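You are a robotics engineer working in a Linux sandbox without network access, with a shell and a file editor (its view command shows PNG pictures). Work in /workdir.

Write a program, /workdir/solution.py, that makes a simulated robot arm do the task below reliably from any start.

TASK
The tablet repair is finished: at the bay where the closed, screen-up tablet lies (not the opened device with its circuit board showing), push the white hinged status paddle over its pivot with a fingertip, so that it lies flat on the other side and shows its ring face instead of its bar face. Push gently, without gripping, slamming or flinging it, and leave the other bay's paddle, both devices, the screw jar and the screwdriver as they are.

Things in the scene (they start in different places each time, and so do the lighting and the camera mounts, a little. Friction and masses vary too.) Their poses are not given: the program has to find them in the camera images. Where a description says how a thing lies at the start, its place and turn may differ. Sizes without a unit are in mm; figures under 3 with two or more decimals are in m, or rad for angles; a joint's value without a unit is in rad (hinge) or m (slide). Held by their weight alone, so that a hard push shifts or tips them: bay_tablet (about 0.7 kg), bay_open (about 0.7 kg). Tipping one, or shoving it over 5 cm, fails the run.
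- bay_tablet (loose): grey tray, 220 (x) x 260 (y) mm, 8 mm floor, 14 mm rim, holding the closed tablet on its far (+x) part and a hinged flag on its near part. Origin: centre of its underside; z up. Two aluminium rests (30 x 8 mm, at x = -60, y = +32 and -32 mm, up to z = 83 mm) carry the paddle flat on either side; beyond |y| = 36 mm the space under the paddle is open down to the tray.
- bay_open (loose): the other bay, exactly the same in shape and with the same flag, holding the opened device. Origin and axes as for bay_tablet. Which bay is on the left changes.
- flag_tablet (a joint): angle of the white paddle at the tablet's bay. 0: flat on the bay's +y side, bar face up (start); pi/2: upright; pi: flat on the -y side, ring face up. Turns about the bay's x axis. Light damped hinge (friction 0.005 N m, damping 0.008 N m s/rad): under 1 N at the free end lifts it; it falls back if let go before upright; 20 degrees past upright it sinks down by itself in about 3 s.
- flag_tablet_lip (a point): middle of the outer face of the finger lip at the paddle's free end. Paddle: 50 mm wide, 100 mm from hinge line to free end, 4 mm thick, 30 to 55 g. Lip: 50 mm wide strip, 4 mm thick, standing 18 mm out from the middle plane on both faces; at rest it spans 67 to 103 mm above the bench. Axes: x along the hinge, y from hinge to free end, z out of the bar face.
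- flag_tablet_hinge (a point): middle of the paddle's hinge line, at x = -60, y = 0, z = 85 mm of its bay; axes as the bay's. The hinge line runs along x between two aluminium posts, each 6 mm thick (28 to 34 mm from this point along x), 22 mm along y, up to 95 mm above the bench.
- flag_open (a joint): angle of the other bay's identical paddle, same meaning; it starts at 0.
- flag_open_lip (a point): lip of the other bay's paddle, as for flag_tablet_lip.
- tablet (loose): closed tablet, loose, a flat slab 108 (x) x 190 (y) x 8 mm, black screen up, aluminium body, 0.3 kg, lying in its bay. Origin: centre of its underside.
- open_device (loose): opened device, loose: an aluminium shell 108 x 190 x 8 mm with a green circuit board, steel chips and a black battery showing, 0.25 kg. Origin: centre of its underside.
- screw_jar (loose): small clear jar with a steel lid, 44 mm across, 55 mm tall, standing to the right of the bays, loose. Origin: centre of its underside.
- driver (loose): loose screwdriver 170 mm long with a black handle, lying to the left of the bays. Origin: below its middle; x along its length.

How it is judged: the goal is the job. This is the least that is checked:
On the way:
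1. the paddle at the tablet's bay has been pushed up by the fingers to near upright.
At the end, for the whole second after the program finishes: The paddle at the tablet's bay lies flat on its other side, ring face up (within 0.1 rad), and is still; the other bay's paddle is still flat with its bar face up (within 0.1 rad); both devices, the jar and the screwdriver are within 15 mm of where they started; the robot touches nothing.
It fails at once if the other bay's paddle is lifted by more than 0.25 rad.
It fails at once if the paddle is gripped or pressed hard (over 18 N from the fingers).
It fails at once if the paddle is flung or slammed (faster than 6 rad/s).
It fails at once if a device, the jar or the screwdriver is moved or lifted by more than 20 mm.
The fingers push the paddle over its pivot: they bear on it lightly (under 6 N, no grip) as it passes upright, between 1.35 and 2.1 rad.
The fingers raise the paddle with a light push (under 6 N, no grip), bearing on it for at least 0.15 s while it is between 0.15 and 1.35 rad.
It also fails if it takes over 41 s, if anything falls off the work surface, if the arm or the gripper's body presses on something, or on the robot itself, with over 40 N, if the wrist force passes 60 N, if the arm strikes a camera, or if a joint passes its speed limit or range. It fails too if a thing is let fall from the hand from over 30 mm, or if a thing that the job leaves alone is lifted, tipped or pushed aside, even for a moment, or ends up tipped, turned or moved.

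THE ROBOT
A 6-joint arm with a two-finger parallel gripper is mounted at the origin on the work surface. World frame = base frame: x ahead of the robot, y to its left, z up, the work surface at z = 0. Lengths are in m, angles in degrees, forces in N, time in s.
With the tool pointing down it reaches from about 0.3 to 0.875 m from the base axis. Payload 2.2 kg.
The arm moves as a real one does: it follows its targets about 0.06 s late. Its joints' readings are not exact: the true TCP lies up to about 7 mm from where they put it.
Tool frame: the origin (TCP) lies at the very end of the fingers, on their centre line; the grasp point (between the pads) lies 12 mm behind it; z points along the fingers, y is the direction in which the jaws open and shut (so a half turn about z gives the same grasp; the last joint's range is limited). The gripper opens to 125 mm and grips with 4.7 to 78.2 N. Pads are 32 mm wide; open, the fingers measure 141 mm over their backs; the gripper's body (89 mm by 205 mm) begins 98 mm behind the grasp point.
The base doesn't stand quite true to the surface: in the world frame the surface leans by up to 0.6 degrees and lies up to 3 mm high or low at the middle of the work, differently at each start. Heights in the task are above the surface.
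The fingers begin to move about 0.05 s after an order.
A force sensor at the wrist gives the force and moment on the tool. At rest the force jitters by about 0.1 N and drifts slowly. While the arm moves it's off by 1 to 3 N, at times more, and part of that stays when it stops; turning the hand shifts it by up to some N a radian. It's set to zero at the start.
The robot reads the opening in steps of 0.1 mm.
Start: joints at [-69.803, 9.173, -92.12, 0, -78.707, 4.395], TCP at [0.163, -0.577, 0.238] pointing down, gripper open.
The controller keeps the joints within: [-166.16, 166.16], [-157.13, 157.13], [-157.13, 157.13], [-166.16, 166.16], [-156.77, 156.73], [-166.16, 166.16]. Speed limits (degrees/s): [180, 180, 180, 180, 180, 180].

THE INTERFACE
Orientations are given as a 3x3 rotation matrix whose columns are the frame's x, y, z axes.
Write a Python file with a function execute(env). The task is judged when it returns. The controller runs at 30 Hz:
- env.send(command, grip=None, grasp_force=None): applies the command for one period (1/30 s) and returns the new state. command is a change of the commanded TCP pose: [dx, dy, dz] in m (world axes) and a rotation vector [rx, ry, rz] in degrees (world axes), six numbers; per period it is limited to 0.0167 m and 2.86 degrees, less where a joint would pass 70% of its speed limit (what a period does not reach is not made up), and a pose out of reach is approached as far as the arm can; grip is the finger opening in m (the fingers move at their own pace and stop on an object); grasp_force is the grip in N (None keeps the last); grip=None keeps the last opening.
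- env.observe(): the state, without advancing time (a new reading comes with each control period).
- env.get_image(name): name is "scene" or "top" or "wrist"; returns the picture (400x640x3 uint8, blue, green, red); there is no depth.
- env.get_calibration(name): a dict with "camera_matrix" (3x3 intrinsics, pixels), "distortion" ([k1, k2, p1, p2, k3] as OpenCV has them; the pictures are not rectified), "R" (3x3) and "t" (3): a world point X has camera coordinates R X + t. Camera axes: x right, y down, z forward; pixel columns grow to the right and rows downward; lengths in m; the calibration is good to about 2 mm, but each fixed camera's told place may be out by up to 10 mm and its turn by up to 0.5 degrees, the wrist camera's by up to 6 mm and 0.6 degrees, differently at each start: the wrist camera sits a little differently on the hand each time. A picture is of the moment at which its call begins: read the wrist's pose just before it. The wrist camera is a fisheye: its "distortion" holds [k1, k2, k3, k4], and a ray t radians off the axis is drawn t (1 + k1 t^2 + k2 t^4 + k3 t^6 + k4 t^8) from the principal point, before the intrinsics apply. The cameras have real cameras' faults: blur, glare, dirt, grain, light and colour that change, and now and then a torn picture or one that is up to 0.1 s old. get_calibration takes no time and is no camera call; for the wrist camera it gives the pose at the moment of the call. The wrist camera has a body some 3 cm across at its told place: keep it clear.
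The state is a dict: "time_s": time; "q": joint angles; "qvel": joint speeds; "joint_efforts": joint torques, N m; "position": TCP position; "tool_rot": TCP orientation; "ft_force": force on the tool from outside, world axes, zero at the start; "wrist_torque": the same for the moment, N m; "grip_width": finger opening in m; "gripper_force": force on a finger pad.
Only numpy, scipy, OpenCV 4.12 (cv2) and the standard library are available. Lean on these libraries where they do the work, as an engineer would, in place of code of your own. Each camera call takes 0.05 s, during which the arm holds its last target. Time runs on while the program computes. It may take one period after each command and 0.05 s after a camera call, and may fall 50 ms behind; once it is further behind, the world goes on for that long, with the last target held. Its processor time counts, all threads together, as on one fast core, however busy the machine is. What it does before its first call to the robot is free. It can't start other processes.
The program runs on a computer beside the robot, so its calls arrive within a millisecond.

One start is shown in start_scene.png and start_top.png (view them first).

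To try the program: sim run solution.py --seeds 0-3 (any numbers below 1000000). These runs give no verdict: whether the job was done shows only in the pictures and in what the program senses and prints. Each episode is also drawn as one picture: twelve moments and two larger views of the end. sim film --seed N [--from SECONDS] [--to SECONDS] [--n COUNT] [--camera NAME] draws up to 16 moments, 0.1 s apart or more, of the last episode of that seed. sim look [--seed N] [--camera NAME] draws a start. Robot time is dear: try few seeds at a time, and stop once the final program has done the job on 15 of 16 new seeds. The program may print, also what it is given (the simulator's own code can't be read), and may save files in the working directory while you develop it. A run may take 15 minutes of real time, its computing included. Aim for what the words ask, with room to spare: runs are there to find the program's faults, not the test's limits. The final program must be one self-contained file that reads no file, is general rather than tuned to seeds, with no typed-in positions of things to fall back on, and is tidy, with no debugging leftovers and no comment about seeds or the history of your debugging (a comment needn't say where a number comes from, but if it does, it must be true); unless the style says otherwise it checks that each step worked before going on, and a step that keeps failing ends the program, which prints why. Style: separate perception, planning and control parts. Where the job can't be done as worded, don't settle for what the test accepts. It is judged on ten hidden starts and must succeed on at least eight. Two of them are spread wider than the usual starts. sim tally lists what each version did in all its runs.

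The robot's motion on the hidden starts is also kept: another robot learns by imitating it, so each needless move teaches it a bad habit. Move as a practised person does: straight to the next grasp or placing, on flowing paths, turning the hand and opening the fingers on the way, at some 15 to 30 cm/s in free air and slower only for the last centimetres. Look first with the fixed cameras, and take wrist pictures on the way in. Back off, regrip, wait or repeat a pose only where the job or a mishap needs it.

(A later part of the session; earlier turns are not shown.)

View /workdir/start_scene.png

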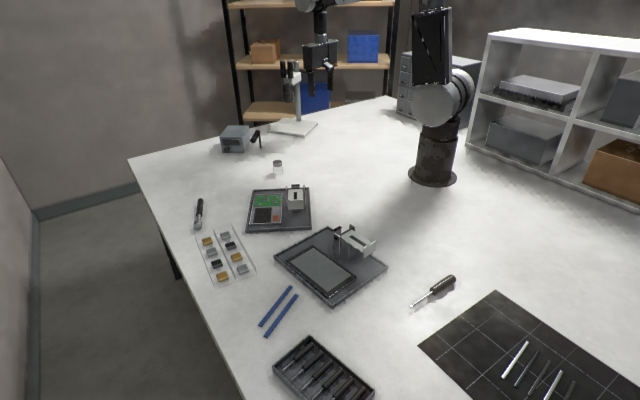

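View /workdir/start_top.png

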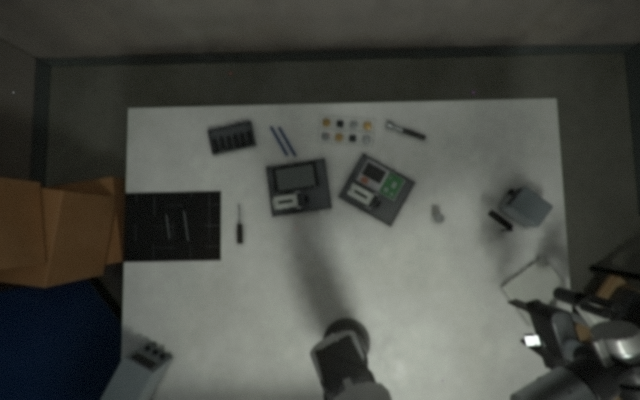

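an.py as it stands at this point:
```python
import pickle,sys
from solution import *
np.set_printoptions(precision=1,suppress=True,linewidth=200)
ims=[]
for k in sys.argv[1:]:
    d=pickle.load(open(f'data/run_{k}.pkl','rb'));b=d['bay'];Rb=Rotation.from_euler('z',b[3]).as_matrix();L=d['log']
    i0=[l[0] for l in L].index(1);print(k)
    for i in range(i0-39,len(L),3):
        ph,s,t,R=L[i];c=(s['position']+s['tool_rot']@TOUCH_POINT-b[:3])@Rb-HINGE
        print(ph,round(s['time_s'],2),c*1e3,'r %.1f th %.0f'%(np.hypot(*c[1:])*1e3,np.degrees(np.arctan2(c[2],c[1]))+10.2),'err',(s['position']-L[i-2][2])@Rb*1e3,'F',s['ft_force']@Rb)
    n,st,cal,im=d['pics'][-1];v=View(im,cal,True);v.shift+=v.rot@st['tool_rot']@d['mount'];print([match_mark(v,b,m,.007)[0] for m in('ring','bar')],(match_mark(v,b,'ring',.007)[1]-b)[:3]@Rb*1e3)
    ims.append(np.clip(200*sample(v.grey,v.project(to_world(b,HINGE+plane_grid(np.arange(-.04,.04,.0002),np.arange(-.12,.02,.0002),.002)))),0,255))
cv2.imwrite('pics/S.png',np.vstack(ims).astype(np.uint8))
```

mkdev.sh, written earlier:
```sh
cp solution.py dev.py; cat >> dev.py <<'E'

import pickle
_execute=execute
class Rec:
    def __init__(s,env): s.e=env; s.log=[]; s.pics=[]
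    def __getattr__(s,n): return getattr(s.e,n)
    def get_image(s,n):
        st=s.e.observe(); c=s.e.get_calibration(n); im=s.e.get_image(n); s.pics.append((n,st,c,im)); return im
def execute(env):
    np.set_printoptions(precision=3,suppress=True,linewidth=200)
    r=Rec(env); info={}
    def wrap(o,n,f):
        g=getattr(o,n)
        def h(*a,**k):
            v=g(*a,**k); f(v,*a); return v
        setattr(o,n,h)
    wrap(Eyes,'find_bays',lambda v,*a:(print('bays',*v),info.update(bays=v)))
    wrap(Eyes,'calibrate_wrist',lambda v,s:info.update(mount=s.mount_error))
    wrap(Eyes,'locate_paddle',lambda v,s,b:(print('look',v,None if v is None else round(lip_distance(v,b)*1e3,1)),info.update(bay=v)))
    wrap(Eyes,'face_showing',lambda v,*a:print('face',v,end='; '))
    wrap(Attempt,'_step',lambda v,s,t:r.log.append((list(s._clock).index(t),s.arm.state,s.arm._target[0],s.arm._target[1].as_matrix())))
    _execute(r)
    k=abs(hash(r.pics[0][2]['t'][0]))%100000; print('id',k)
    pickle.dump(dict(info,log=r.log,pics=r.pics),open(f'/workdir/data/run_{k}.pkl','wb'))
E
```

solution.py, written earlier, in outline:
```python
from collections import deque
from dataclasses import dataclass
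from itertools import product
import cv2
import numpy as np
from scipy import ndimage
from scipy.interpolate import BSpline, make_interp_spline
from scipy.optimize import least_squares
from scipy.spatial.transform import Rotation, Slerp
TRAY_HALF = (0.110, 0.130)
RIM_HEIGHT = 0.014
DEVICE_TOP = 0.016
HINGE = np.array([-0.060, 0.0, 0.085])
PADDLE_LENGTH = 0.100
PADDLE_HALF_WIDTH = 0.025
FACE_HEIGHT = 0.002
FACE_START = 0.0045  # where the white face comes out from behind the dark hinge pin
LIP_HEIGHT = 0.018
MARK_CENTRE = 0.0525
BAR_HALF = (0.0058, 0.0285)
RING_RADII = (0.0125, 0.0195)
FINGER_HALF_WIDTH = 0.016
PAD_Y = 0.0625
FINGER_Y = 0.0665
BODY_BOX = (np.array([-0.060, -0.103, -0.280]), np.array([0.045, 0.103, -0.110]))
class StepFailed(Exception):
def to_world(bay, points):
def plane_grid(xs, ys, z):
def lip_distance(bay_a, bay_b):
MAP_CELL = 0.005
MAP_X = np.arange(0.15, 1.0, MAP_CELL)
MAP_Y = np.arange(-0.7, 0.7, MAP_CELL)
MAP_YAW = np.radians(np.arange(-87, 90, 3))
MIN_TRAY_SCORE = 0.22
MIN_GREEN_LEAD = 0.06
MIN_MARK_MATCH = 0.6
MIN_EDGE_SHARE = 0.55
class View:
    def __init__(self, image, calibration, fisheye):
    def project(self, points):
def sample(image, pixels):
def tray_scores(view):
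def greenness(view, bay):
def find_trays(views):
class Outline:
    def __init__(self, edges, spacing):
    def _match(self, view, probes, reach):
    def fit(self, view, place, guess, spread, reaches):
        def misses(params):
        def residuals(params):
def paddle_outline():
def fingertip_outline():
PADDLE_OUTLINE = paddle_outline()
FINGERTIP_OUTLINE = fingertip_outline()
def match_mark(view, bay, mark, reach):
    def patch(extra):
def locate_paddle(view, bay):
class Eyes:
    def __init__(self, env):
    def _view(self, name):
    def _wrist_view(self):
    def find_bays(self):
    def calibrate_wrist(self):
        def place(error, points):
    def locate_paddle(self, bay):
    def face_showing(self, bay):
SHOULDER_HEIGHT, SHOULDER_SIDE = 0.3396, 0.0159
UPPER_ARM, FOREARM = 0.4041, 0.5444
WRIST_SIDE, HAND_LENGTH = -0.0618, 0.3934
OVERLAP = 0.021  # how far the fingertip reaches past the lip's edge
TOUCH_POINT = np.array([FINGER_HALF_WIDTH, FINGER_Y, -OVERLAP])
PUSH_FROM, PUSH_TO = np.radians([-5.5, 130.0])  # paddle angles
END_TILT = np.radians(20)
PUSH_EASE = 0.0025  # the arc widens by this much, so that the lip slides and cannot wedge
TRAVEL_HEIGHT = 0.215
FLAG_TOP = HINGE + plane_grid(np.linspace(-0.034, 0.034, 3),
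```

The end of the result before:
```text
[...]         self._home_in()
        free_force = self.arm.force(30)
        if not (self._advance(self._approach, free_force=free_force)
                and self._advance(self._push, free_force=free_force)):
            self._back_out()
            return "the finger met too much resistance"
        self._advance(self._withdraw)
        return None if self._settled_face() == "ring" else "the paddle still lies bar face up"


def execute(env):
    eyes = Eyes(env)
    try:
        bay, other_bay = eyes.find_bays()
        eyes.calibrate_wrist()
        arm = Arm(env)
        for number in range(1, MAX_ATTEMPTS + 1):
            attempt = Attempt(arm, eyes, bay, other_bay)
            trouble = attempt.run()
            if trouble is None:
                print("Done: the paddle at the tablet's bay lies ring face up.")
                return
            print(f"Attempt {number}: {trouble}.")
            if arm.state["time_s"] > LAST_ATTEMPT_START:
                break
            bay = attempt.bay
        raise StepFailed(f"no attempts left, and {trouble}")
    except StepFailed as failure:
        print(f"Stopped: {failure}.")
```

```bash
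cd /workdir; sim run solution.py --seeds 2000-2007
```

```text
seed 2000: ran (10.23 s, 0.38 s of it while the program computed)
  peaks (forces smoothed over 0.04 s; joint_speed as a share of its limit): {'wrist_N': 3.11, 'joint_speed': 0.37}
  printed:
    Done: the paddle at the tablet's bay lies ring face up.
seed 2001: ran (10.14 s, 0.39 s of it while the program computed)
  peaks (forces smoothed over 0.04 s; joint_speed as a share of its limit): {'wrist_N': 3.57, 'joint_speed': 0.46}
  printed:
    Done: the paddle at the tablet's bay lies ring face up.
seed 2002: ran (10.02 s, 0.33 s of it while the program computed)
  peaks (forces smoothed over 0.04 s; joint_speed as a share of its limit): {'wrist_N': 2.85, 'joint_speed': 0.44}
  printed:
    Done: the paddle at the tablet's bay lies ring face up.
seed 2003: ran (9.75 s, 0.3 s of it while the program computed)
  peaks (forces smoothed over 0.04 s; joint_speed as a share of its limit): {'wrist_N': 3.09, 'joint_speed': 0.47}
  printed:
    Done: the paddle at the tablet's bay lies ring face up.
seed 2004: ran (9.89 s, 0.33 s of it while the program computed)
  peaks (forces smoothed over 0.04 s; joint_speed as a share of its limit): {'wrist_N': 4.88, 'joint_speed': 0.46}
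  printed:
    Done: the paddle at the tablet's bay lies ring face up.
seed 2005: ran (11.02 s, 0.29 s of it while the program computed)
  peaks (forces smoothed over 0.04 s; joint_speed as a share of its limit): {'wrist_N': 4.14, 'joint_speed': 0.4}
  printed:
    Done: the paddle at the tablet's bay lies ring face up.
seed 2006: ran (11.11 s, 0.33 s of it while the program computed)
  peaks (forces smoothed over 0.04 s; joint_speed as a share of its limit): {'wrist_N': 3.36, 'joint_speed': 0.37}
  printed:
    Done: the paddle at the tablet's bay lies ring face up.
seed 2007: ran (9.92 s, 0.24 s of it while the program computed)
  peaks (forces smoothed over 0.04 s; joint_speed as a share of its limit): {'wrist_N': 3.7, 'joint_speed': 0.49}
  printed:
    Done: the paddle at the tablet's bay lies ring face up.
seed 2000 drawn, picture: /workdir/pics/film_25_2000.png
seed 2001 drawn, picture: /workdir/pics/film_25_2001.png
seed 2002 drawn, picture: /workdir/pics/film_25_2002.png
seed 2003 drawn, picture: /workdir/pics/film_25_2003.png
seed 2004 drawn, picture: /workdir/pics/film_25_2004.png
seed 2005 drawn, picture: /workdir/pics/film_25_2005.png
seed 2006 drawn, picture: /workdir/pics/film_25_2006.png
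seed 2007 drawn, picture: /workdir/pics/film_25_2007.png
8 run
```

```bash
cd /workdir; sim run solution.py --seeds 2008-2015 | grep -v drawn; sim film --seed 2000 --from 0 --to 10.2 --n 2 --camera top; python3 -c "
import cv2,glob
for f in glob.glob('pics/part*2000*'): print(f,cv2.imread(f).shape)"
python3 - <<'E'
import cv2,glob,numpy as np
for n,r in (('A',range(2000,2008)),('B',range(2008,2016))):
    L=[]
    for s in r:
        im=cv2.imread(glob.glob(f'/workdir/pics/film_*_{s}.png')[0]);t=np.hstack([im[720:1040,170:570],cv2.resize(im[800:1000,740:1060],None,fx=1.6,fy=1.6)]);cv2.putText(t,str(s),(5,20),0,.7,(0,0,255),2);L.append(t)
    cv2.imwrite(f'/workdir/pics/{n}.png',np.vstack([np.hstack(L[i:i+2]) for i in range(0,8,2)]))
E
```

View /workdir/pics/A.png

View /workdir/pics/B.png

```text
seed 2008: ran (9.87 s, 0.32 s of it while the program computed)
  peaks (forces smoothed over 0.04 s; joint_speed as a share of its limit): {'wrist_N': 3.39, 'joint_speed': 0.46}
  printed:
    Done: the paddle at the tablet's bay lies ring face up.
seed 2009: ran (11.41 s, 0.29 s of it while the program computed)
  peaks (forces smoothed over 0.04 s; joint_speed as a share of its limit): {'wrist_N': 2.86, 'joint_speed': 0.46}
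  printed:
    Done: the paddle at the tablet's bay lies ring face up.
seed 2010: ran (10.79 s, 0.28 s of it while the program computed)
  peaks (forces smoothed over 0.04 s; joint_speed as a share of its limit): {'wrist_N': 2.91, 'joint_speed': 0.43}
  printed:
    Done: the paddle at the tablet's bay lies ring face up.
seed 2011: ran (10.22 s, 0.33 s of it while the program computed)
  peaks (forces smoothed over 0.04 s; joint_speed as a share of its limit): {'wrist_N': 3.87, 'joint_speed': 0.42}
  printed:
    Done: the paddle at the tablet's bay lies ring face up.
seed 2012: ran (11.37 s, 0.28 s of it while the program computed)
  peaks (forces smoothed over 0.04 s; joint_speed as a share of its limit): {'wrist_N': 2.88, 'joint_speed': 0.39}
  printed:
    Done: the paddle at the tablet's bay lies ring face up.
seed 2013: ran (9.83 s, 0.28 s of it while the program computed)
  peaks (forces smoothed over 0.04 s; joint_speed as a share of its limit): {'wrist_N': 2.91, 'joint_speed': 0.44}
  printed:
    Done: the paddle at the tablet's bay lies ring face up.
seed 2014: ran (11.07 s, 0.29 s of it while the program computed)
  peaks (forces smoothed over 0.04 s; joint_speed as a share of its limit): {'wrist_N': 3.59, 'joint_speed': 0.4}
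  printed:
    Done: the paddle at the tablet's bay lies ring face up.
seed 2015: ran (9.84 s, 0.29 s of it while the program computed)
  peaks (forces smoothed over 0.04 s; joint_speed as a share of its limit): {'wrist_N': 3.86, 'joint_speed': 0.44}
  printed:
    Done: the paddle at the tablet's bay lies ring face up.
8 run
picture: /workdir/pics/part_1_2000.png
pics/part_1_2000.png (450, 1200, 3)
```

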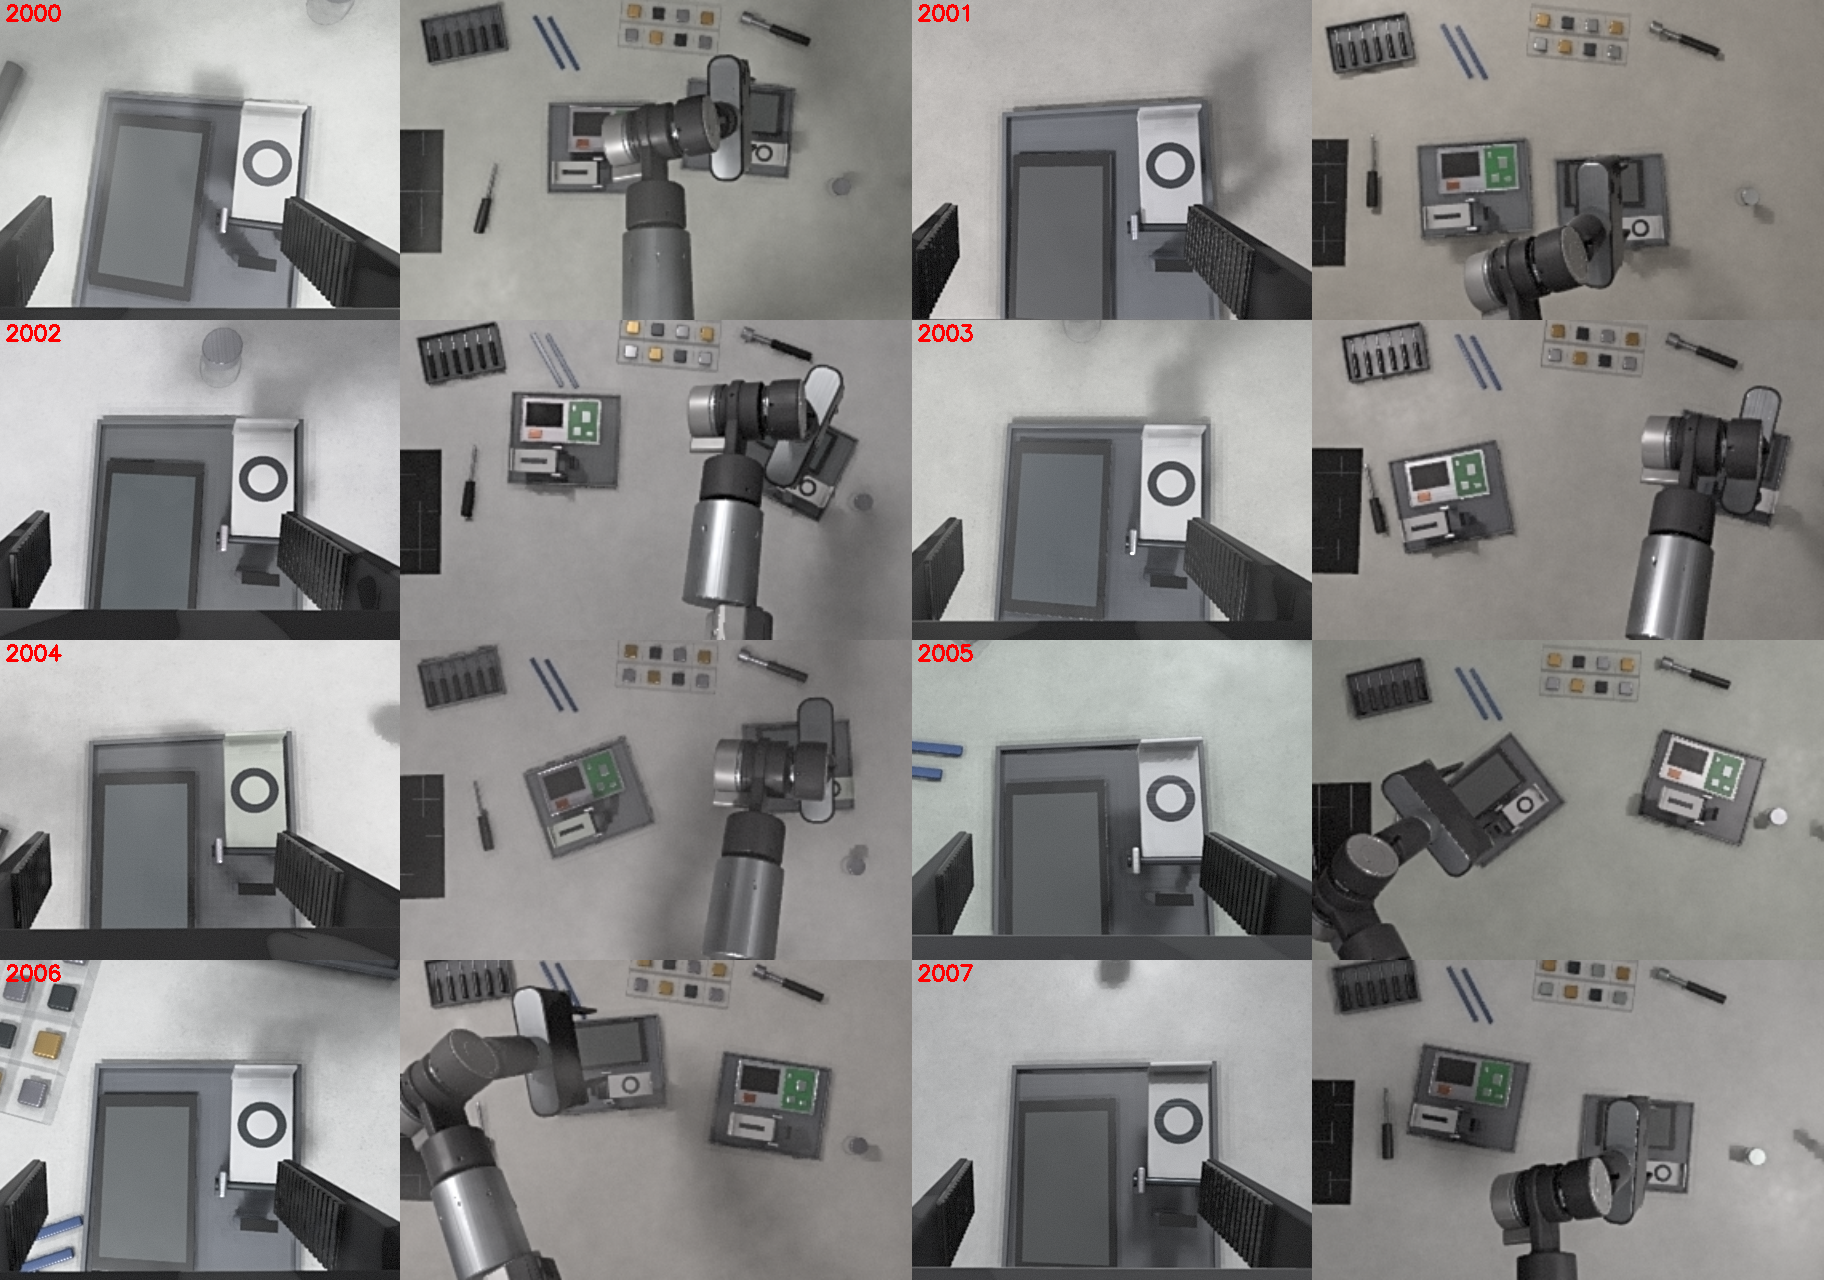

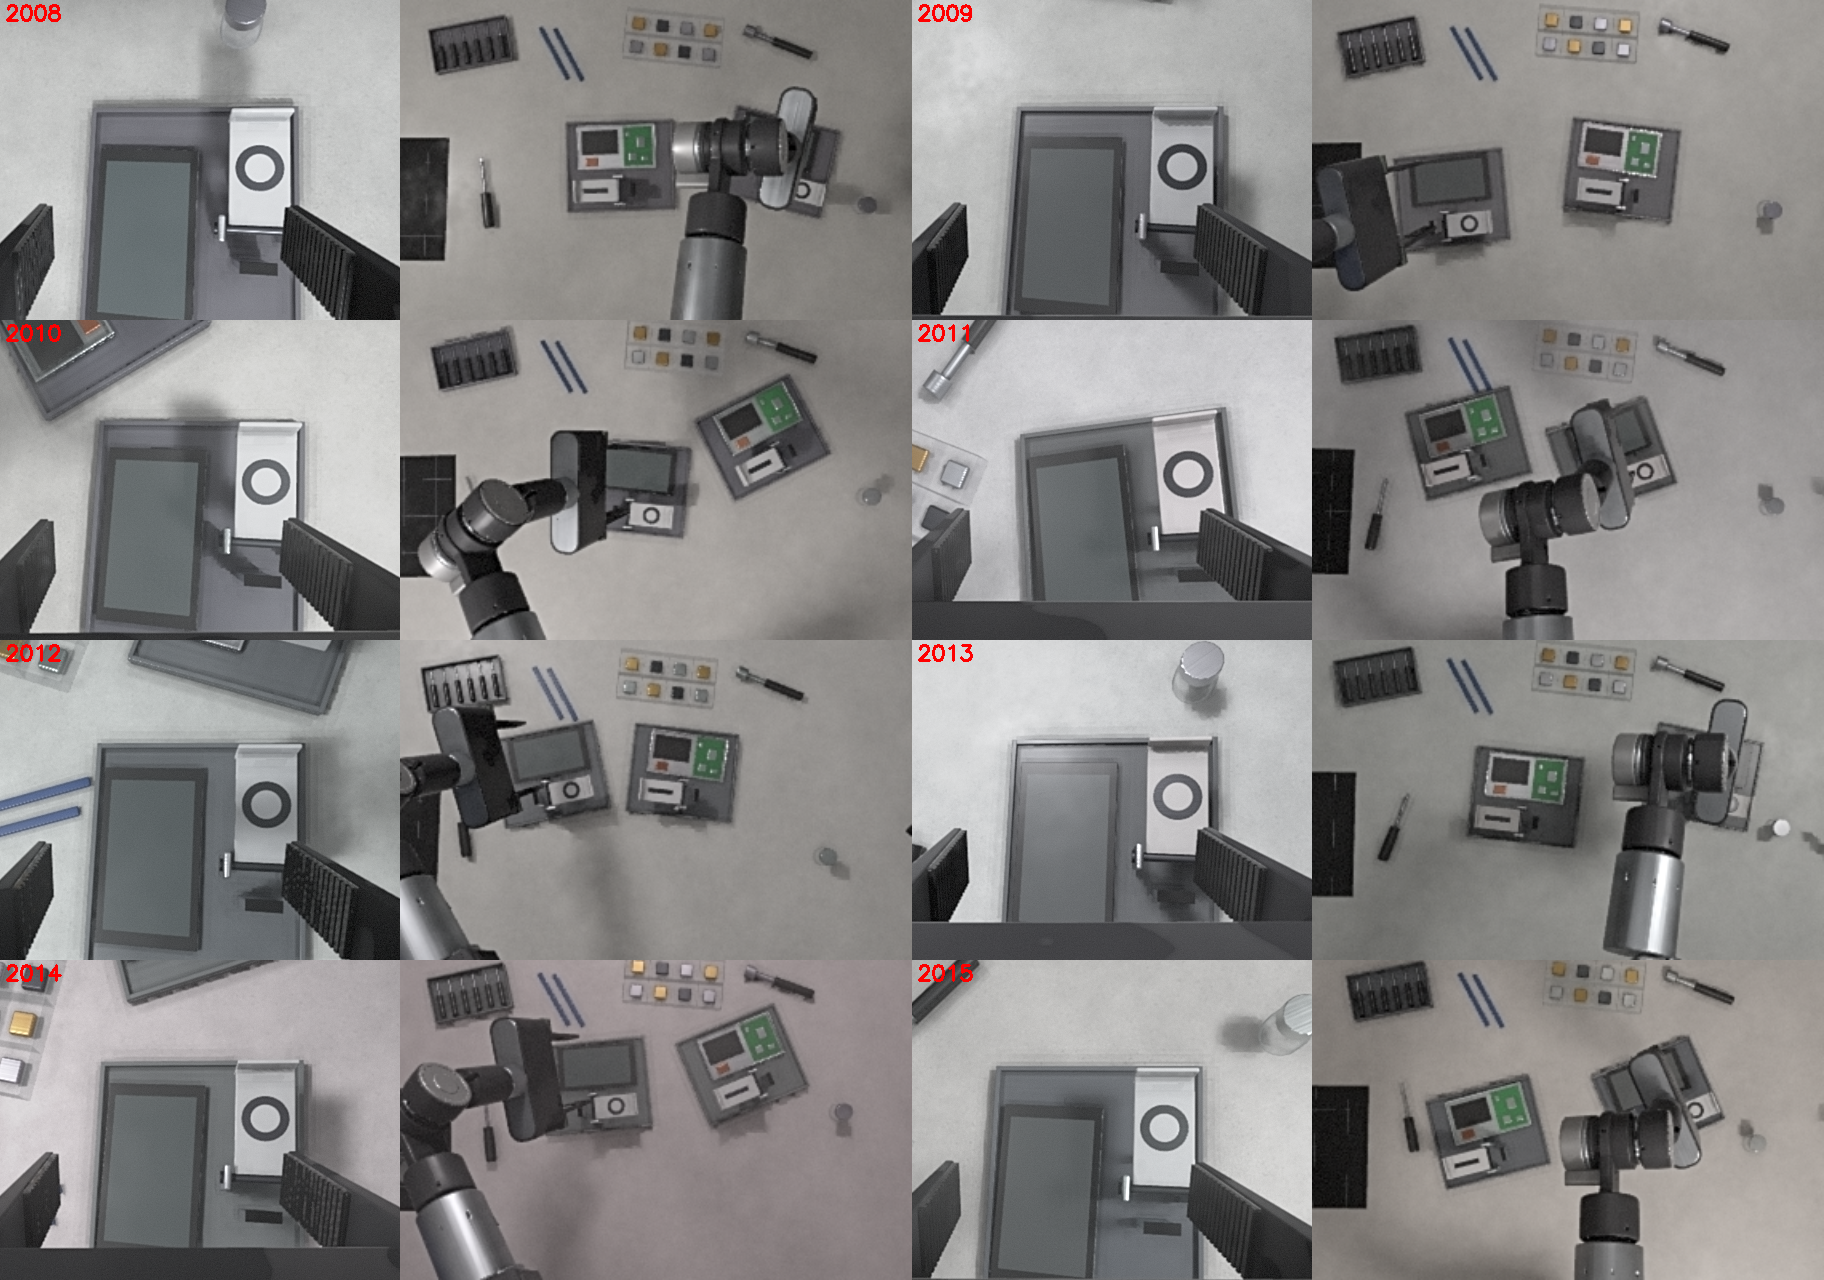

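```bash
cd /workdir; for s in 2004 2005 2011 2015; do sim film --seed $s --from 0 --n 2 --camera scene; done; python3 - <<'E'
import cv2,glob,numpy as np
L=[]
for s in (2004,2005,2011,2015):
    g=cv2.imread(glob.glob(f'/workdir/pics/part_*_{s}.png')[0],0);a,b=g[:,:600],g[:,600:]
    L.append(cv2.resize(np.dstack([a,a,b])[160:360,180:470],None,fx=3,fy=3,interpolation=2))
cv2.imwrite('/workdir/pics/A.png',np.vstack([np.hstack(L[:2]),np.hstack(L[2:])]))
E
sim tally | tail -30; mkdir -p scratch; mv t?.py v.py an.py app.py cap.py coarse.py kin.py dev*.py mkdev.sh data looks scratch/; ls
```

View /workdir/pics/A.png

```text
picture: /workdir/pics/part_2_2004.png
picture: /workdir/pics/part_3_2005.png
picture: /workdir/pics/part_4_2011.png
picture: /workdir/pics/part_5_2015.png
version 1, cap.py: 6 runs, on seeds 0-5; peak wrist force 1 N, highest fall 0 mm, largest shift of a thing to be left alone 0 mm
version 2, app.py: 4 runs, on seeds 0-3; peak wrist force 9 N, highest fall 0 mm, largest shift of a thing to be left alone 8 mm
version 3, dev.py: 2 runs, on seeds 0-1; peak wrist force 4 N, highest fall 0 mm, largest shift of a thing to be left alone 0 mm
version 4, dev.py: 3 runs, on seeds 124-125,139; peak wrist force 4 N, highest fall 0 mm, largest shift of a thing to be left alone 0 mm
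version 5, devx.py: 1 runs, on seeds 139; peak wrist force 3 N, highest fall 0 mm, largest shift of a thing to be left alone 1 mm
version 6, devr.py: 1 runs, on seeds 5; peak wrist force 5 N, highest fall 0 mm, largest shift of a thing to be left alone 0 mm
version 7, solution.py as it stands: 16 runs, on seeds 2000-2015; peak wrist force 5 N, highest fall 0 mm, largest shift of a thing to be left alone 7 mm
pics
scratch
solution.py
start_scene.png
start_top.png
```

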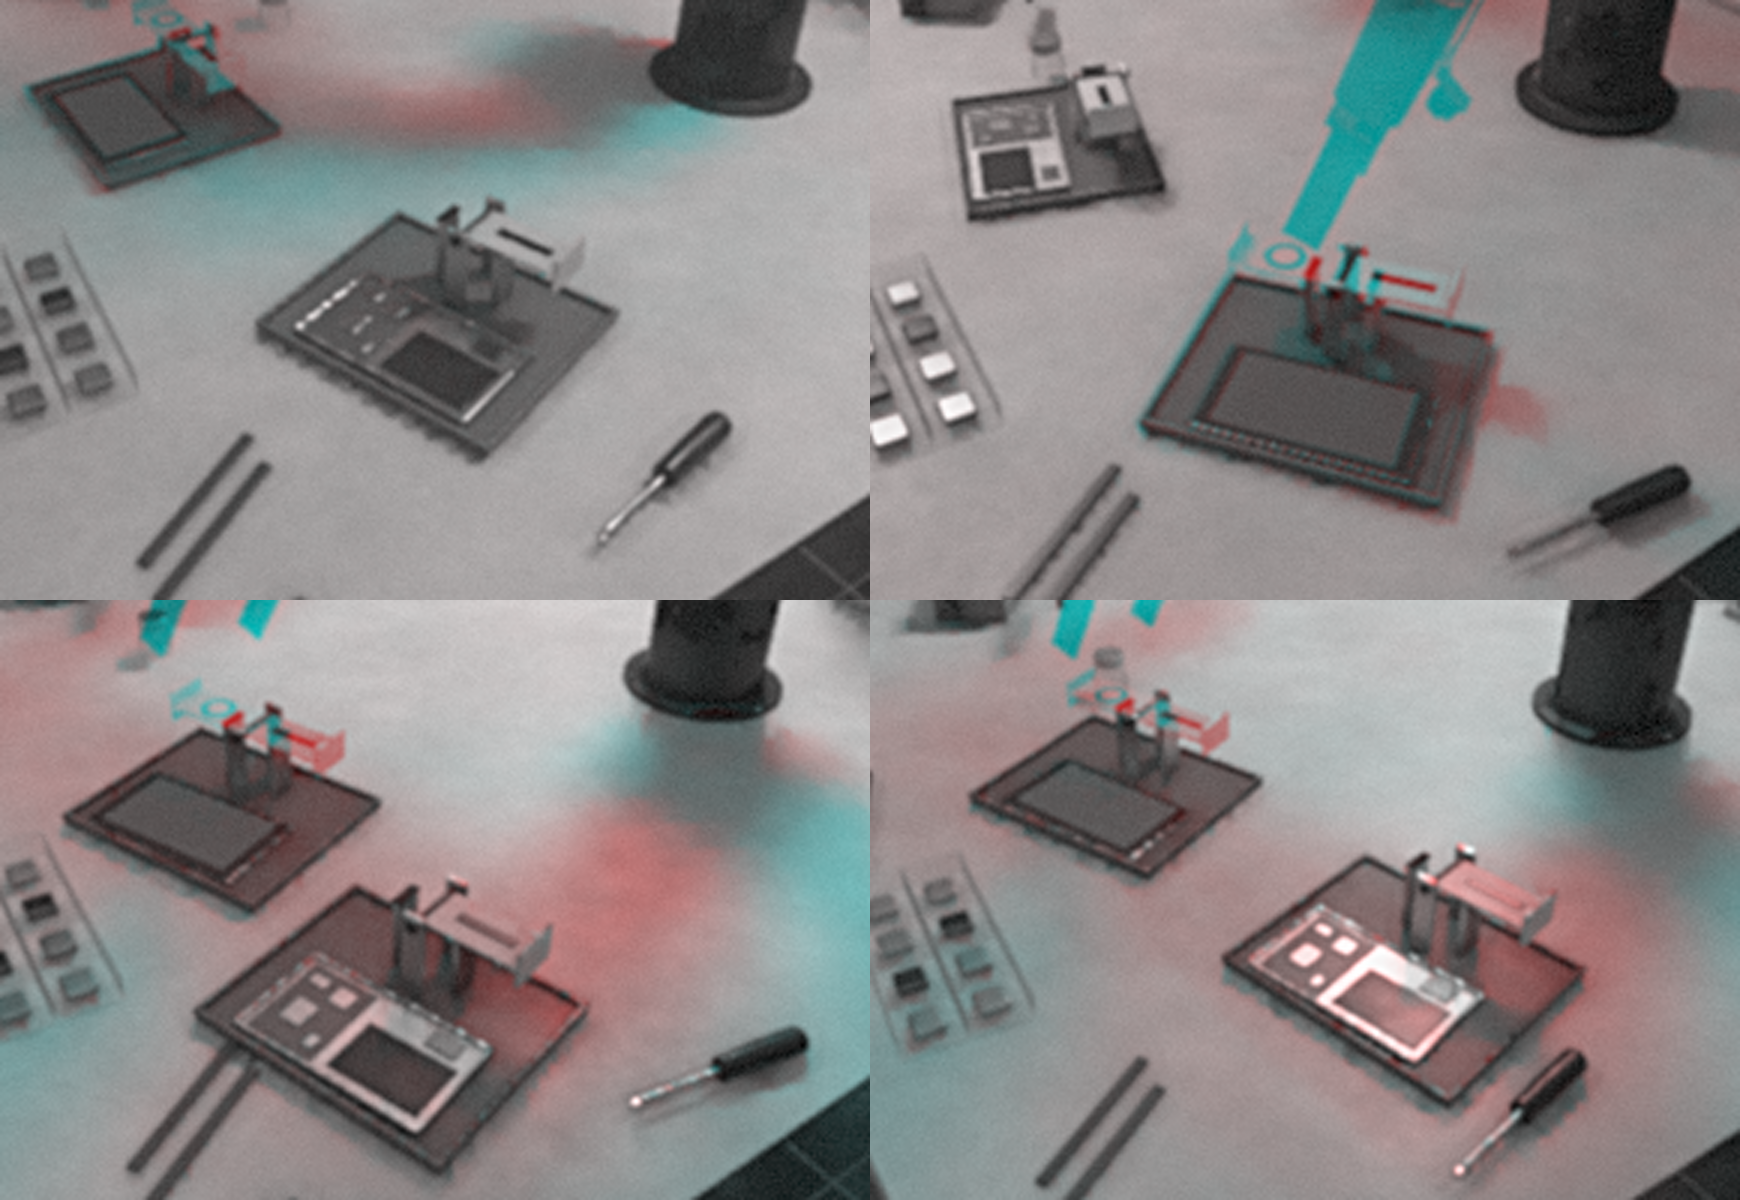

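```bash
cd /workdir; mv scratch/* .; sh mkdev.sh; sim run dev.py --seeds 2004-2005 | tee o.txt; python3 an.py $(grep ' id ' o.txt | awk '{print $2}') | grep -v '^2 '; sim film --seed 2005 --from 5.7 --to 7.2 --n 16 --camera wrist; cp $(ls -t pics/part*2005* | head -1) pics/A.png
```

View /workdir/pics/A.png

```text
seed 2004: ran (9.89 s, 0.33 s of it while the program computed)
  peaks (forces smoothed over 0.04 s; joint_speed as a share of its limit): {'wrist_N': 4.93, 'joint_speed': 0.46}
  printed:
    bays [ 0.647 -0.325  0.     0.017] [0.585 0.18  0.    0.314]
    look [ 0.642 -0.325 -0.004 -0.009] 4.5
    look [ 0.642 -0.326 -0.004 -0.011] 0.6
    face ('ring', array([ 0.644, -0.331, -0.004, -0.011])); face ('ring', array([ 0.646, -0.33 , -0.004, -0.011])); face ('ring', array([ 0.646, -0.33 , -0.004, -0.011])); Done: the paddle at the tablet's bay lies ring face up.
    id 7488
seed 2005: ran (11.04 s, 0.31 s of it while the program computed)
  peaks (forces smoothed over 0.04 s; joint_speed as a share of its limit): {'wrist_N': 4.14, 'joint_speed': 0.4}
  printed:
    bays [0.595 0.238 0.    0.603] [ 0.621 -0.258  0.    -0.344]
    look [ 0.593  0.214 -0.008  0.617] 26.4
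    look [ 0.594  0.213 -0.013  0.617] 5.0
    look [ 0.594  0.213 -0.008  0.612] 4.8
    face ('ring', array([ 0.593,  0.216, -0.008,  0.612])); face ('ring', array([ 0.593,  0.216, -0.008,  0.612])); Done: the paddle at the tablet's bay lies ring face up.
    id 45504
seed 2004 drawn, picture: /workdir/pics/film_35_2004.png
seed 2005 drawn, picture: /workdir/pics/film_35_2005.png
2 run
7488
0 3.66 [ -1.2 159.5  52.6] r 167.9 th 28 err [-0.8 -2.1  0.1] F [-0.3  0.1 -1.6]
0 3.81 [ -1.6 157.4  36.8] r 161.6 th 23 err [-1.4 -2.6 -4.6] F [-0.2  0.4 -3. ]
0 3.91 [  2.4 156.2  33.3] r 159.7 th 22 err [ 2.7 -0.9  3.6] F [2.9 1.2 1.8]
0 4.01 [  1.1 151.6  21.5] r 153.2 th 18 err [ 1.3 -1.3  2.1] F [ 0.3  0.3 -1.4]
0 4.11 [  0.4 145.6  10.9] r 146.0 th 14 err [ 0.5 -1.9  1. ] F [ 0.3  0.1 -0.8]
0 4.21 [ -0.1 138.6   1.9] r 138.7 th 11 err [-0.2 -2.1  0.6] F [ 0.1 -0.1 -0.4]
0 4.31 [ -0.7 131.5  -5.4] r 131.7 th 8 err [-0.7 -2.1  0.3] F [ 0.2  0.2 -0.6]
0 4.41 [ -0.5 125.1 -10.7] r 125.5 th 5 err [-0.6 -1.7  0.5] F [-0.4  0.  -0.9]
0 4.51 [ -0.2 119.2 -14.8] r 120.1 th 3 err [-0.3 -1.2  0.7] F [ 0.2 -0.2 -0.8]
0 4.61 [ -0.2 113.8 -18.2] r 115.3 th 1 err [-0.2 -0.8  0.7] F [-0.7  0.4 -0.7]
0 4.71 [ -0.2 109.  -21.1] r 111.0 th -1 err [-0.2 -0.5  0.7] F [-0.1  0.5 -0.6]
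0 4.81 [ -0.1 104.5 -23.5] r 107.1 th -2 err [-0.2 -0.3  0.6] F [-0.1 -0.1 -0.4]
0 4.91 [ -0.  100.2 -25.7] r 103.4 th -4 err [-0.1 -0.1  0.5] F [ 0.2 -0.1 -0.3]
1 5.01 [ -0.9  96.7 -27.3] r 100.4 th -6 err [-1.  -0.6  0.2] F [-0.3 -0.7 -0.6]
1 5.11 [ -0.4  97.3 -26.9] r 100.9 th -5 err [-0.5 -0.2 -0.7] F [ 0.6  0.9 -1.6]
1 5.21 [ -0.3  98.4 -22. ] r 100.9 th -2 err [-0.4 -0.5 -0.4] F [-0.7 -0.4 -1.1]
1 5.31 [  0.5 100.3 -15.9] r 101.5 th 1 err [0.5 0.2 0.9] F [-0.2  0.5 -0.9]
1 5.41 [  0.4 101.5 -10.8] r 102.1 th 4 err [0.4 0.5 1.1] F [-0.7  0.1 -0.7]
1 5.51 [  0.1 102.3  -5.5] r 102.4 th 7 err [0.1 0.5 0.8] F [ 0.3  0.3 -1.4]
1 5.61 [ -0.1 102.7   0.8] r 102.7 th 11 err [-0.2  0.5  0.5] F [-0.2  0.3 -1.5]
1 5.71 [ -0.3 102.8   8.1] r 103.2 th 15 err [-0.3  0.6  0.5] F [ 0.4 -0.3 -1.6]
1 5.81 [  0.1 103.   16.8] r 104.4 th 19 err [-0.   1.7  0.6] F [ 0.7  0.7 -1.5]
1 5.91 [ -0.1 100.6  27.1] r 104.2 th 25 err [-0.2  0.9  1.2] F [ 0.6  1.4 -1.4]
1 6.01 [-0.3 97.1 37.9] r 104.2 th 32 err [-0.4  0.6  1.1] F [ 0.5  1.  -0.6]
1 6.11 [-1.6 91.5 48.9] r 103.8 th 38 err [-1.7  0.1  0.3] F [ 0.5  0.8 -0.8]
1 6.21 [-2.4 84.5 59.7] r 103.4 th 45 err [-2.5 -0.3 -0.2] F [ 0.1  0.6 -0.8]
1 6.31 [-2.3 76.2 69.9] r 103.4 th 53 err [-2.4 -0.6 -0.1] F [-0.4  0.9 -0.4]
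1 6.41 [-2.2 66.9 78.8] r 103.4 th 60 err [-2.3 -0.6 -0.2] F [-0.4  0.7 -0.3]
1 6.51 [-2.2 56.6 86.5] r 103.4 th 67 err [-2.3 -0.5 -0.4] F [-0.5  0.4 -0.5]
1 6.61 [-2.  45.4 92.8] r 103.3 th 74 err [-2.1 -0.5 -0.6] F [-0.6  0.1 -0.1]
1 6.71 [-1.9 33.5 97.6] r 103.2 th 81 err [-2.  -0.3 -0.7] F [-0.1 -0.6 -0.8]
1 6.81 [ -1.7  21.1 100.9] r 103.1 th 88 err [-1.8 -0.2 -0.9] F [ 0.2  0.1 -0.6]
1 6.91 [ -1.5   8.4 103.3] r 103.6 th 96 err [-1.6 -0.1 -0.3] F [-0.4  0.1 -0.6]
1 7.01 [ -0.9  -4.6 104. ] r 104.1 th 103 err [-1.  -0.1  0.2] F [-0.5  0.2 -0.3]
1 7.11 [ -1.  -17.4 102. ] r 103.5 th 110 err [-1.   0.  -0.4] F [ 0.2  1.  -0.4]
1 7.21 [ -1.  -29.9  98.6] r 103.0 th 117 err [-1.1  0.1 -0.9] F [-0.3  0.9 -1.2]
1 7.31 [ -1.2 -41.3  93.3] r 102.0 th 124 err [-1.3  0.6 -1.8] F [-0.7  0.8 -2.3]
1 7.41 [ -1.  -49.1  88.7] r 101.4 th 129 err [-1.   0.5 -2.7] F [-0.7  0.3 -3.4]
[np.float32(0.9133183), np.float32(0.04218615)] [ 4. -4.  0.]
45504
0 4.91 [  0.8 165.4  55.1] r 174.3 th 29 err [-2.4 -2.2  0.6] F [-1.5 -1.1 -0.6]
0 5.06 [ -0.6 159.7  39.1] r 164.4 th 24 err [-1.7 -3.5 -3.4] F [-0.6 -0.5 -1.9]
0 5.16 [  2.8 158.7  33. ] r 162.1 th 22 err [ 2.8 -0.   3.3] F [2.3 1.7 2.7]
0 5.26 [  0.7 152.7  19. ] r 153.9 th 17 err [ 0.9 -0.9  1.1] F [ 0.2 -0.3 -0.3]
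0 5.41 [ -1.5 145.8   7.9] r 146.0 th 13 err [-1.3 -2.1  0.1] F [-0.9  1.   1.1]
0 5.51 [  1.8 141.    2.3] r 141.0 th 11 err [ 2.  -0.2  2.4] F [0.3 0.2 0.9]
0 5.61 [ -0.3 133.1  -5.3] r 133.2 th 8 err [-0.3 -1.2  0.7] F [ 0.2 -0.1 -0.1]
0 5.71 [ -0.6 126.2 -10.7] r 126.7 th 5 err [-0.6 -1.3  0.3] F [-0.1 -0.2 -0.5]
0 5.81 [ -0.1 120.4 -14.6] r 121.2 th 3 err [-0.1 -0.8  0.6] F [ 0.3 -0.4  0.2]
0 5.91 [  0.1 114.9 -17.9] r 116.3 th 1 err [ 0.  -0.4  0.8] F [-0.3  0.2  0.1]
0 6.01 [  0.  109.9 -20.8] r 111.8 th -1 err [-0.  -0.2  0.7] F [ 0.1  0.3 -0. ]
0 6.11 [  0.  105.3 -23.2] r 107.9 th -2 err [ 0.  -0.1  0.6] F [-0.  -0.1 -0.4]
0 6.21 [  0.1 101.  -25.3] r 104.1 th -4 err [0.1 0.1 0.6] F [-0.  -0.1 -0.1]
1 6.31 [ -0.6  97.1 -27. ] r 100.8 th -5 err [-0.6 -0.4  0.4] F [-0.  -1.1 -0.3]
1 6.41 [ -0.2  97.5 -26.8] r 101.1 th -5 err [-0.3 -0.2 -0.6] F [ 0.6  0.5 -1. ]
1 6.51 [ -0.6  98.1 -22. ] r 100.6 th -2 err [-0.7 -1.  -0.5] F [-0.1 -0.5 -0.4]
1 6.61 [ -0.5 100.  -16.4] r 101.3 th 1 err [-0.6 -0.2  0.2] F [ 0.   0.1 -0.3]
1 6.71 [ -0.3 101.4 -11.1] r 102.0 th 4 err [-0.3  0.2  0.7] F [-0.4  0.3 -0.2]
1 6.81 [ -0.1 102.3  -5.4] r 102.5 th 7 err [-0.1  0.4  0.8] F [ 0.3 -0.1 -0.5]
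1 6.91 [ -0.  102.9   1. ] r 102.9 th 11 err [-0.   0.6  0.7] F [ 0.4 -0.2 -0.6]
1 7.01 [  0.6 103.5   8.7] r 103.9 th 15 err [0.6 1.3 1.1] F [-0.4 -0.5 -0.6]
1 7.11 [  1.8 104.   17.7] r 105.5 th 20 err [1.8 2.6 1.7] F [-0.1  0.5 -0.2]
1 7.21 [  0.8 101.2  27.4] r 104.9 th 25 err [0.8 1.5 1.6] F [ 0.3  1.6 -0.9]
1 7.31 [-0.5 96.7 38.3] r 104.0 th 32 err [-0.6 -0.1  1.4] F [ 0.4  0.7 -0.5]
1 7.41 [-0.6 91.2 50. ] r 104.1 th 39 err [-0.6 -0.4  1.5] F [-0.1  0.3 -0.5]
1 7.51 [-0.6 84.3 61.3] r 104.2 th 46 err [-0.7 -0.7  1.7] F [ 0.2  0.1 -0.2]
1 7.61 [-0.7 76.1 71.3] r 104.3 th 53 err [-0.8 -0.8  1.5] F [ 0.7  0.6 -0.4]
1 7.71 [-0.8 66.7 80.2] r 104.3 th 60 err [-0.9 -0.9  1.2] F [-0.1 -0.  -0.5]
1 7.81 [-0.9 56.3 87.8] r 104.3 th 68 err [-1.  -0.9  1. ] F [-0.6  0.6 -0.2]
1 7.91 [-1.4 44.9 93.8] r 104.0 th 75 err [-1.4 -1.1  0.5] F [0.1 0.2 0.4]
1 8.01 [-2.8 32.8 97.5] r 102.9 th 82 err [-2.9 -1.2 -1. ] F [-0.1  0.2 -0.3]
1 8.11 [ -2.6  20.4 100.8] r 102.9 th 89 err [-2.7 -1.1 -1.1] F [-0.1 -0.1 -0.2]
1 8.21 [ -2.2   7.8 102.8] r 103.0 th 96 err [-2.3 -0.9 -1.1] F [-0.4  0.7 -0.1]
1 8.31 [ -2.   -5.1 102.9] r 103.1 th 103 err [-2.  -0.7 -1.1] F [-0.1  0.6 -0.4]
1 8.41 [ -1.8 -17.8 101.4] r 103.0 th 110 err [-1.8 -0.6 -1.2] F [-0.   0.6 -0.6]
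1 8.51 [ -1.6 -29.5  98.5] r 102.8 th 117 err [-1.6  0.2 -1.1] F [-0.2  1.8 -2.9]
1 8.61 [ -1.3 -41.4  94. ] r 102.7 th 124 err [-1.3  0.3 -1.1] F [-0.1  1.2 -2.9]
1 8.71 [ -0.7 -49.7  90.2] r 102.9 th 129 err [-0.7 -0.2 -1.3] F [-0.8 -0.1 -1.6]
[np.float32(0.9257371), np.float32(0.18338345)] [1. 3. 0.]
picture: /workdir/pics/part_6_2005.png
```

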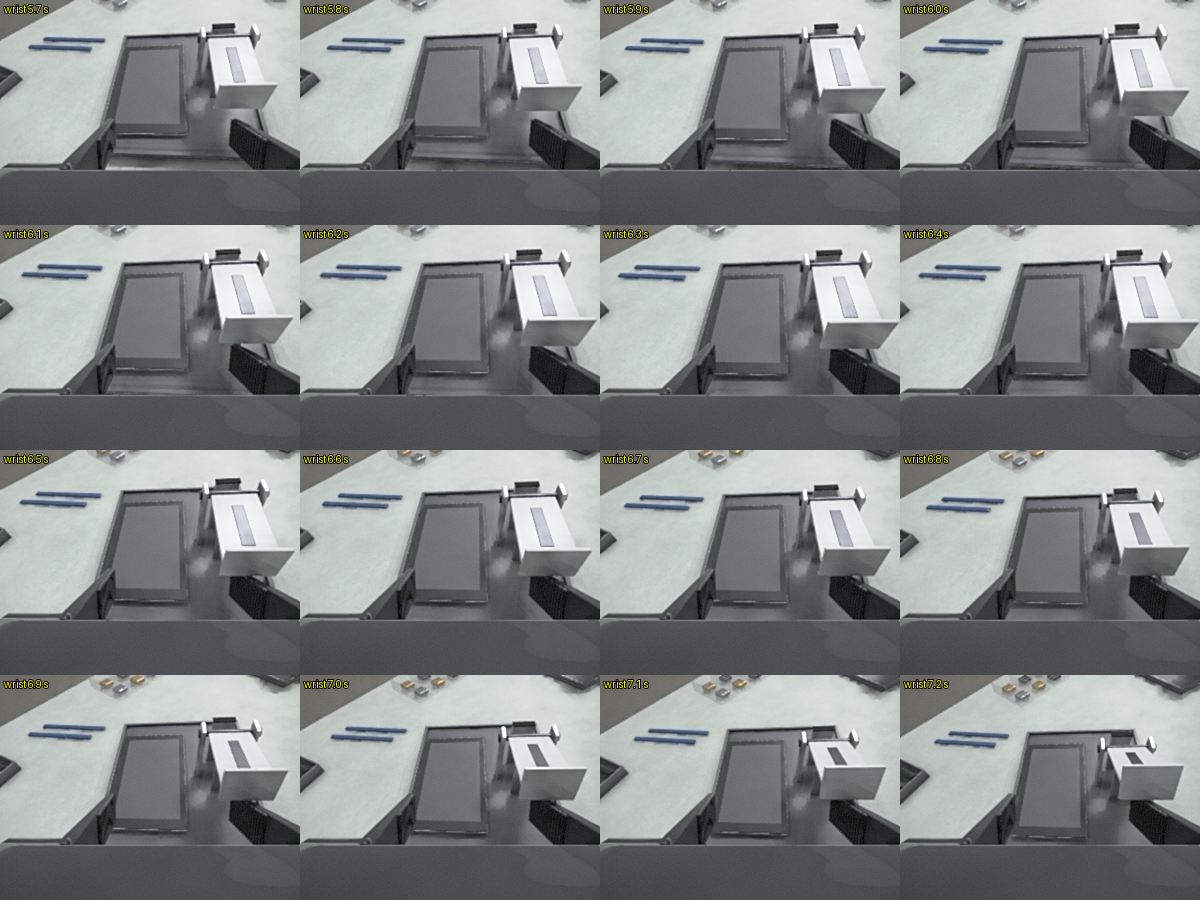

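```bash
cd /workdir; cat > t8.py <<'E'
import pickle,glob
from solution import *
np.set_printoptions(precision=1,suppress=True,linewidth=220)
ims=[]
for f in sorted(glob.glob('data/run_*')):
    d=pickle.load(open(f,'rb'));b=d['bays'][0];t1=[l[1]['time_s'] for l in d['log'] if l[0]==1][0]
    for n,st,cal,im in d['pics'][3:]:
        if st['time_s']>t1: break
        v=View(im,cal,True);v.shift+=v.rot@st['tool_rot']@d['mount']
        m,g=match_mark(v,b,'bar',.04);p,sh=PADDLE_OUTLINE.fit(v,to_world,g,np.array([.02,.02,.006,.1]),(7,4,2.5))
        print(f,round(m,2),round(sh,2),p*1e3,d['mount']*1e3)
        if '45504' in f:
            o=cv2.resize(cv2.cvtColor(np.clip(v.grey*200,0,255).astype(np.uint8),8),None,fx=4,fy=4,interpolation=2)
            for u in v.project(to_world(p,PADDLE_OUTLINE.points)): cv2.circle(o,tuple(np.rint(u*4+1.5).astype(int)),1,(0,0,255),-1)
            ims.append(o[200:1000,1500:2200])
cv2.imwrite('pics/S.png',np.hstack(ims))
E
python3 t8.py
```

View /workdir/pics/S.png

```text
data/run_13600.pkl 0.94 0.82 [523.5 -85.7  -2.1 459.7] [-2.1 -2.9 -0.8]
data/run_13600.pkl 0.95 0.8 [523.7 -86.1  -2.4 458.8] [-2.1 -2.9 -0.8]
data/run_16960.pkl 0.96 0.78 [ 644.4  246.1   -6.1 -294.4] [ 0.5  3.1 -0.9]
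data/run_16960.pkl 0.96 1.0 [ 645.   246.7   -5.5 -293.1] [ 0.5  3.1 -0.9]
data/run_24912.pkl 0.93 0.88 [ 542.5  232.5   -0.2 -123. ] [-2.6  2.6 -1.5]
data/run_24912.pkl 0.91 0.97 [ 543.   233.1   -0.1 -121.5] [-2.6  2.6 -1.5]
data/run_37360.pkl 0.93 0.81 [ 633.6 -199.    -6.6  468.5] [-2.2  1.7  2.1]
data/run_37360.pkl 0.94 0.71 [ 633.4 -197.    -4.8  468.2] [-2.2  1.7  2.1]
data/run_38652.pkl 0.82 0.71 [ 569.4  237.6   -3.7 -561.1] [-2.6  0.2 -2.8]
data/run_38652.pkl 0.67 0.64 [ 570.1  237.4   -4.  -560.8] [-2.6  0.2 -2.8]
data/run_45504.pkl 0.8 0.64 [592.7 214.4  -8.2 616.9] [ 2.2  4.6 -0.3]
data/run_45504.pkl 0.78 0.62 [594.5 212.6 -13.1 617. ] [ 2.2  4.6 -0.3]
data/run_45504.pkl 0.82 0.62 [593.5 213.6  -8.  612.6] [ 2.2  4.6 -0.3]
data/run_60728.pkl 0.94 0.79 [ 462.2 -202.2   -5.4 -246.3] [4.5 2.7 2. ]
data/run_60728.pkl 0.95 0.81 [ 462.4 -202.4   -5.4 -246.9] [4.5 2.7 2. ]
data/run_7488.pkl 0.9 0.91 [ 641.8 -325.3   -3.6   -9.3] [ 1.8 -1.6  3.7]
data/run_7488.pkl 0.93 0.84 [ 641.9 -325.8   -3.9  -11.1] [ 1.8 -1.6  3.7]
```

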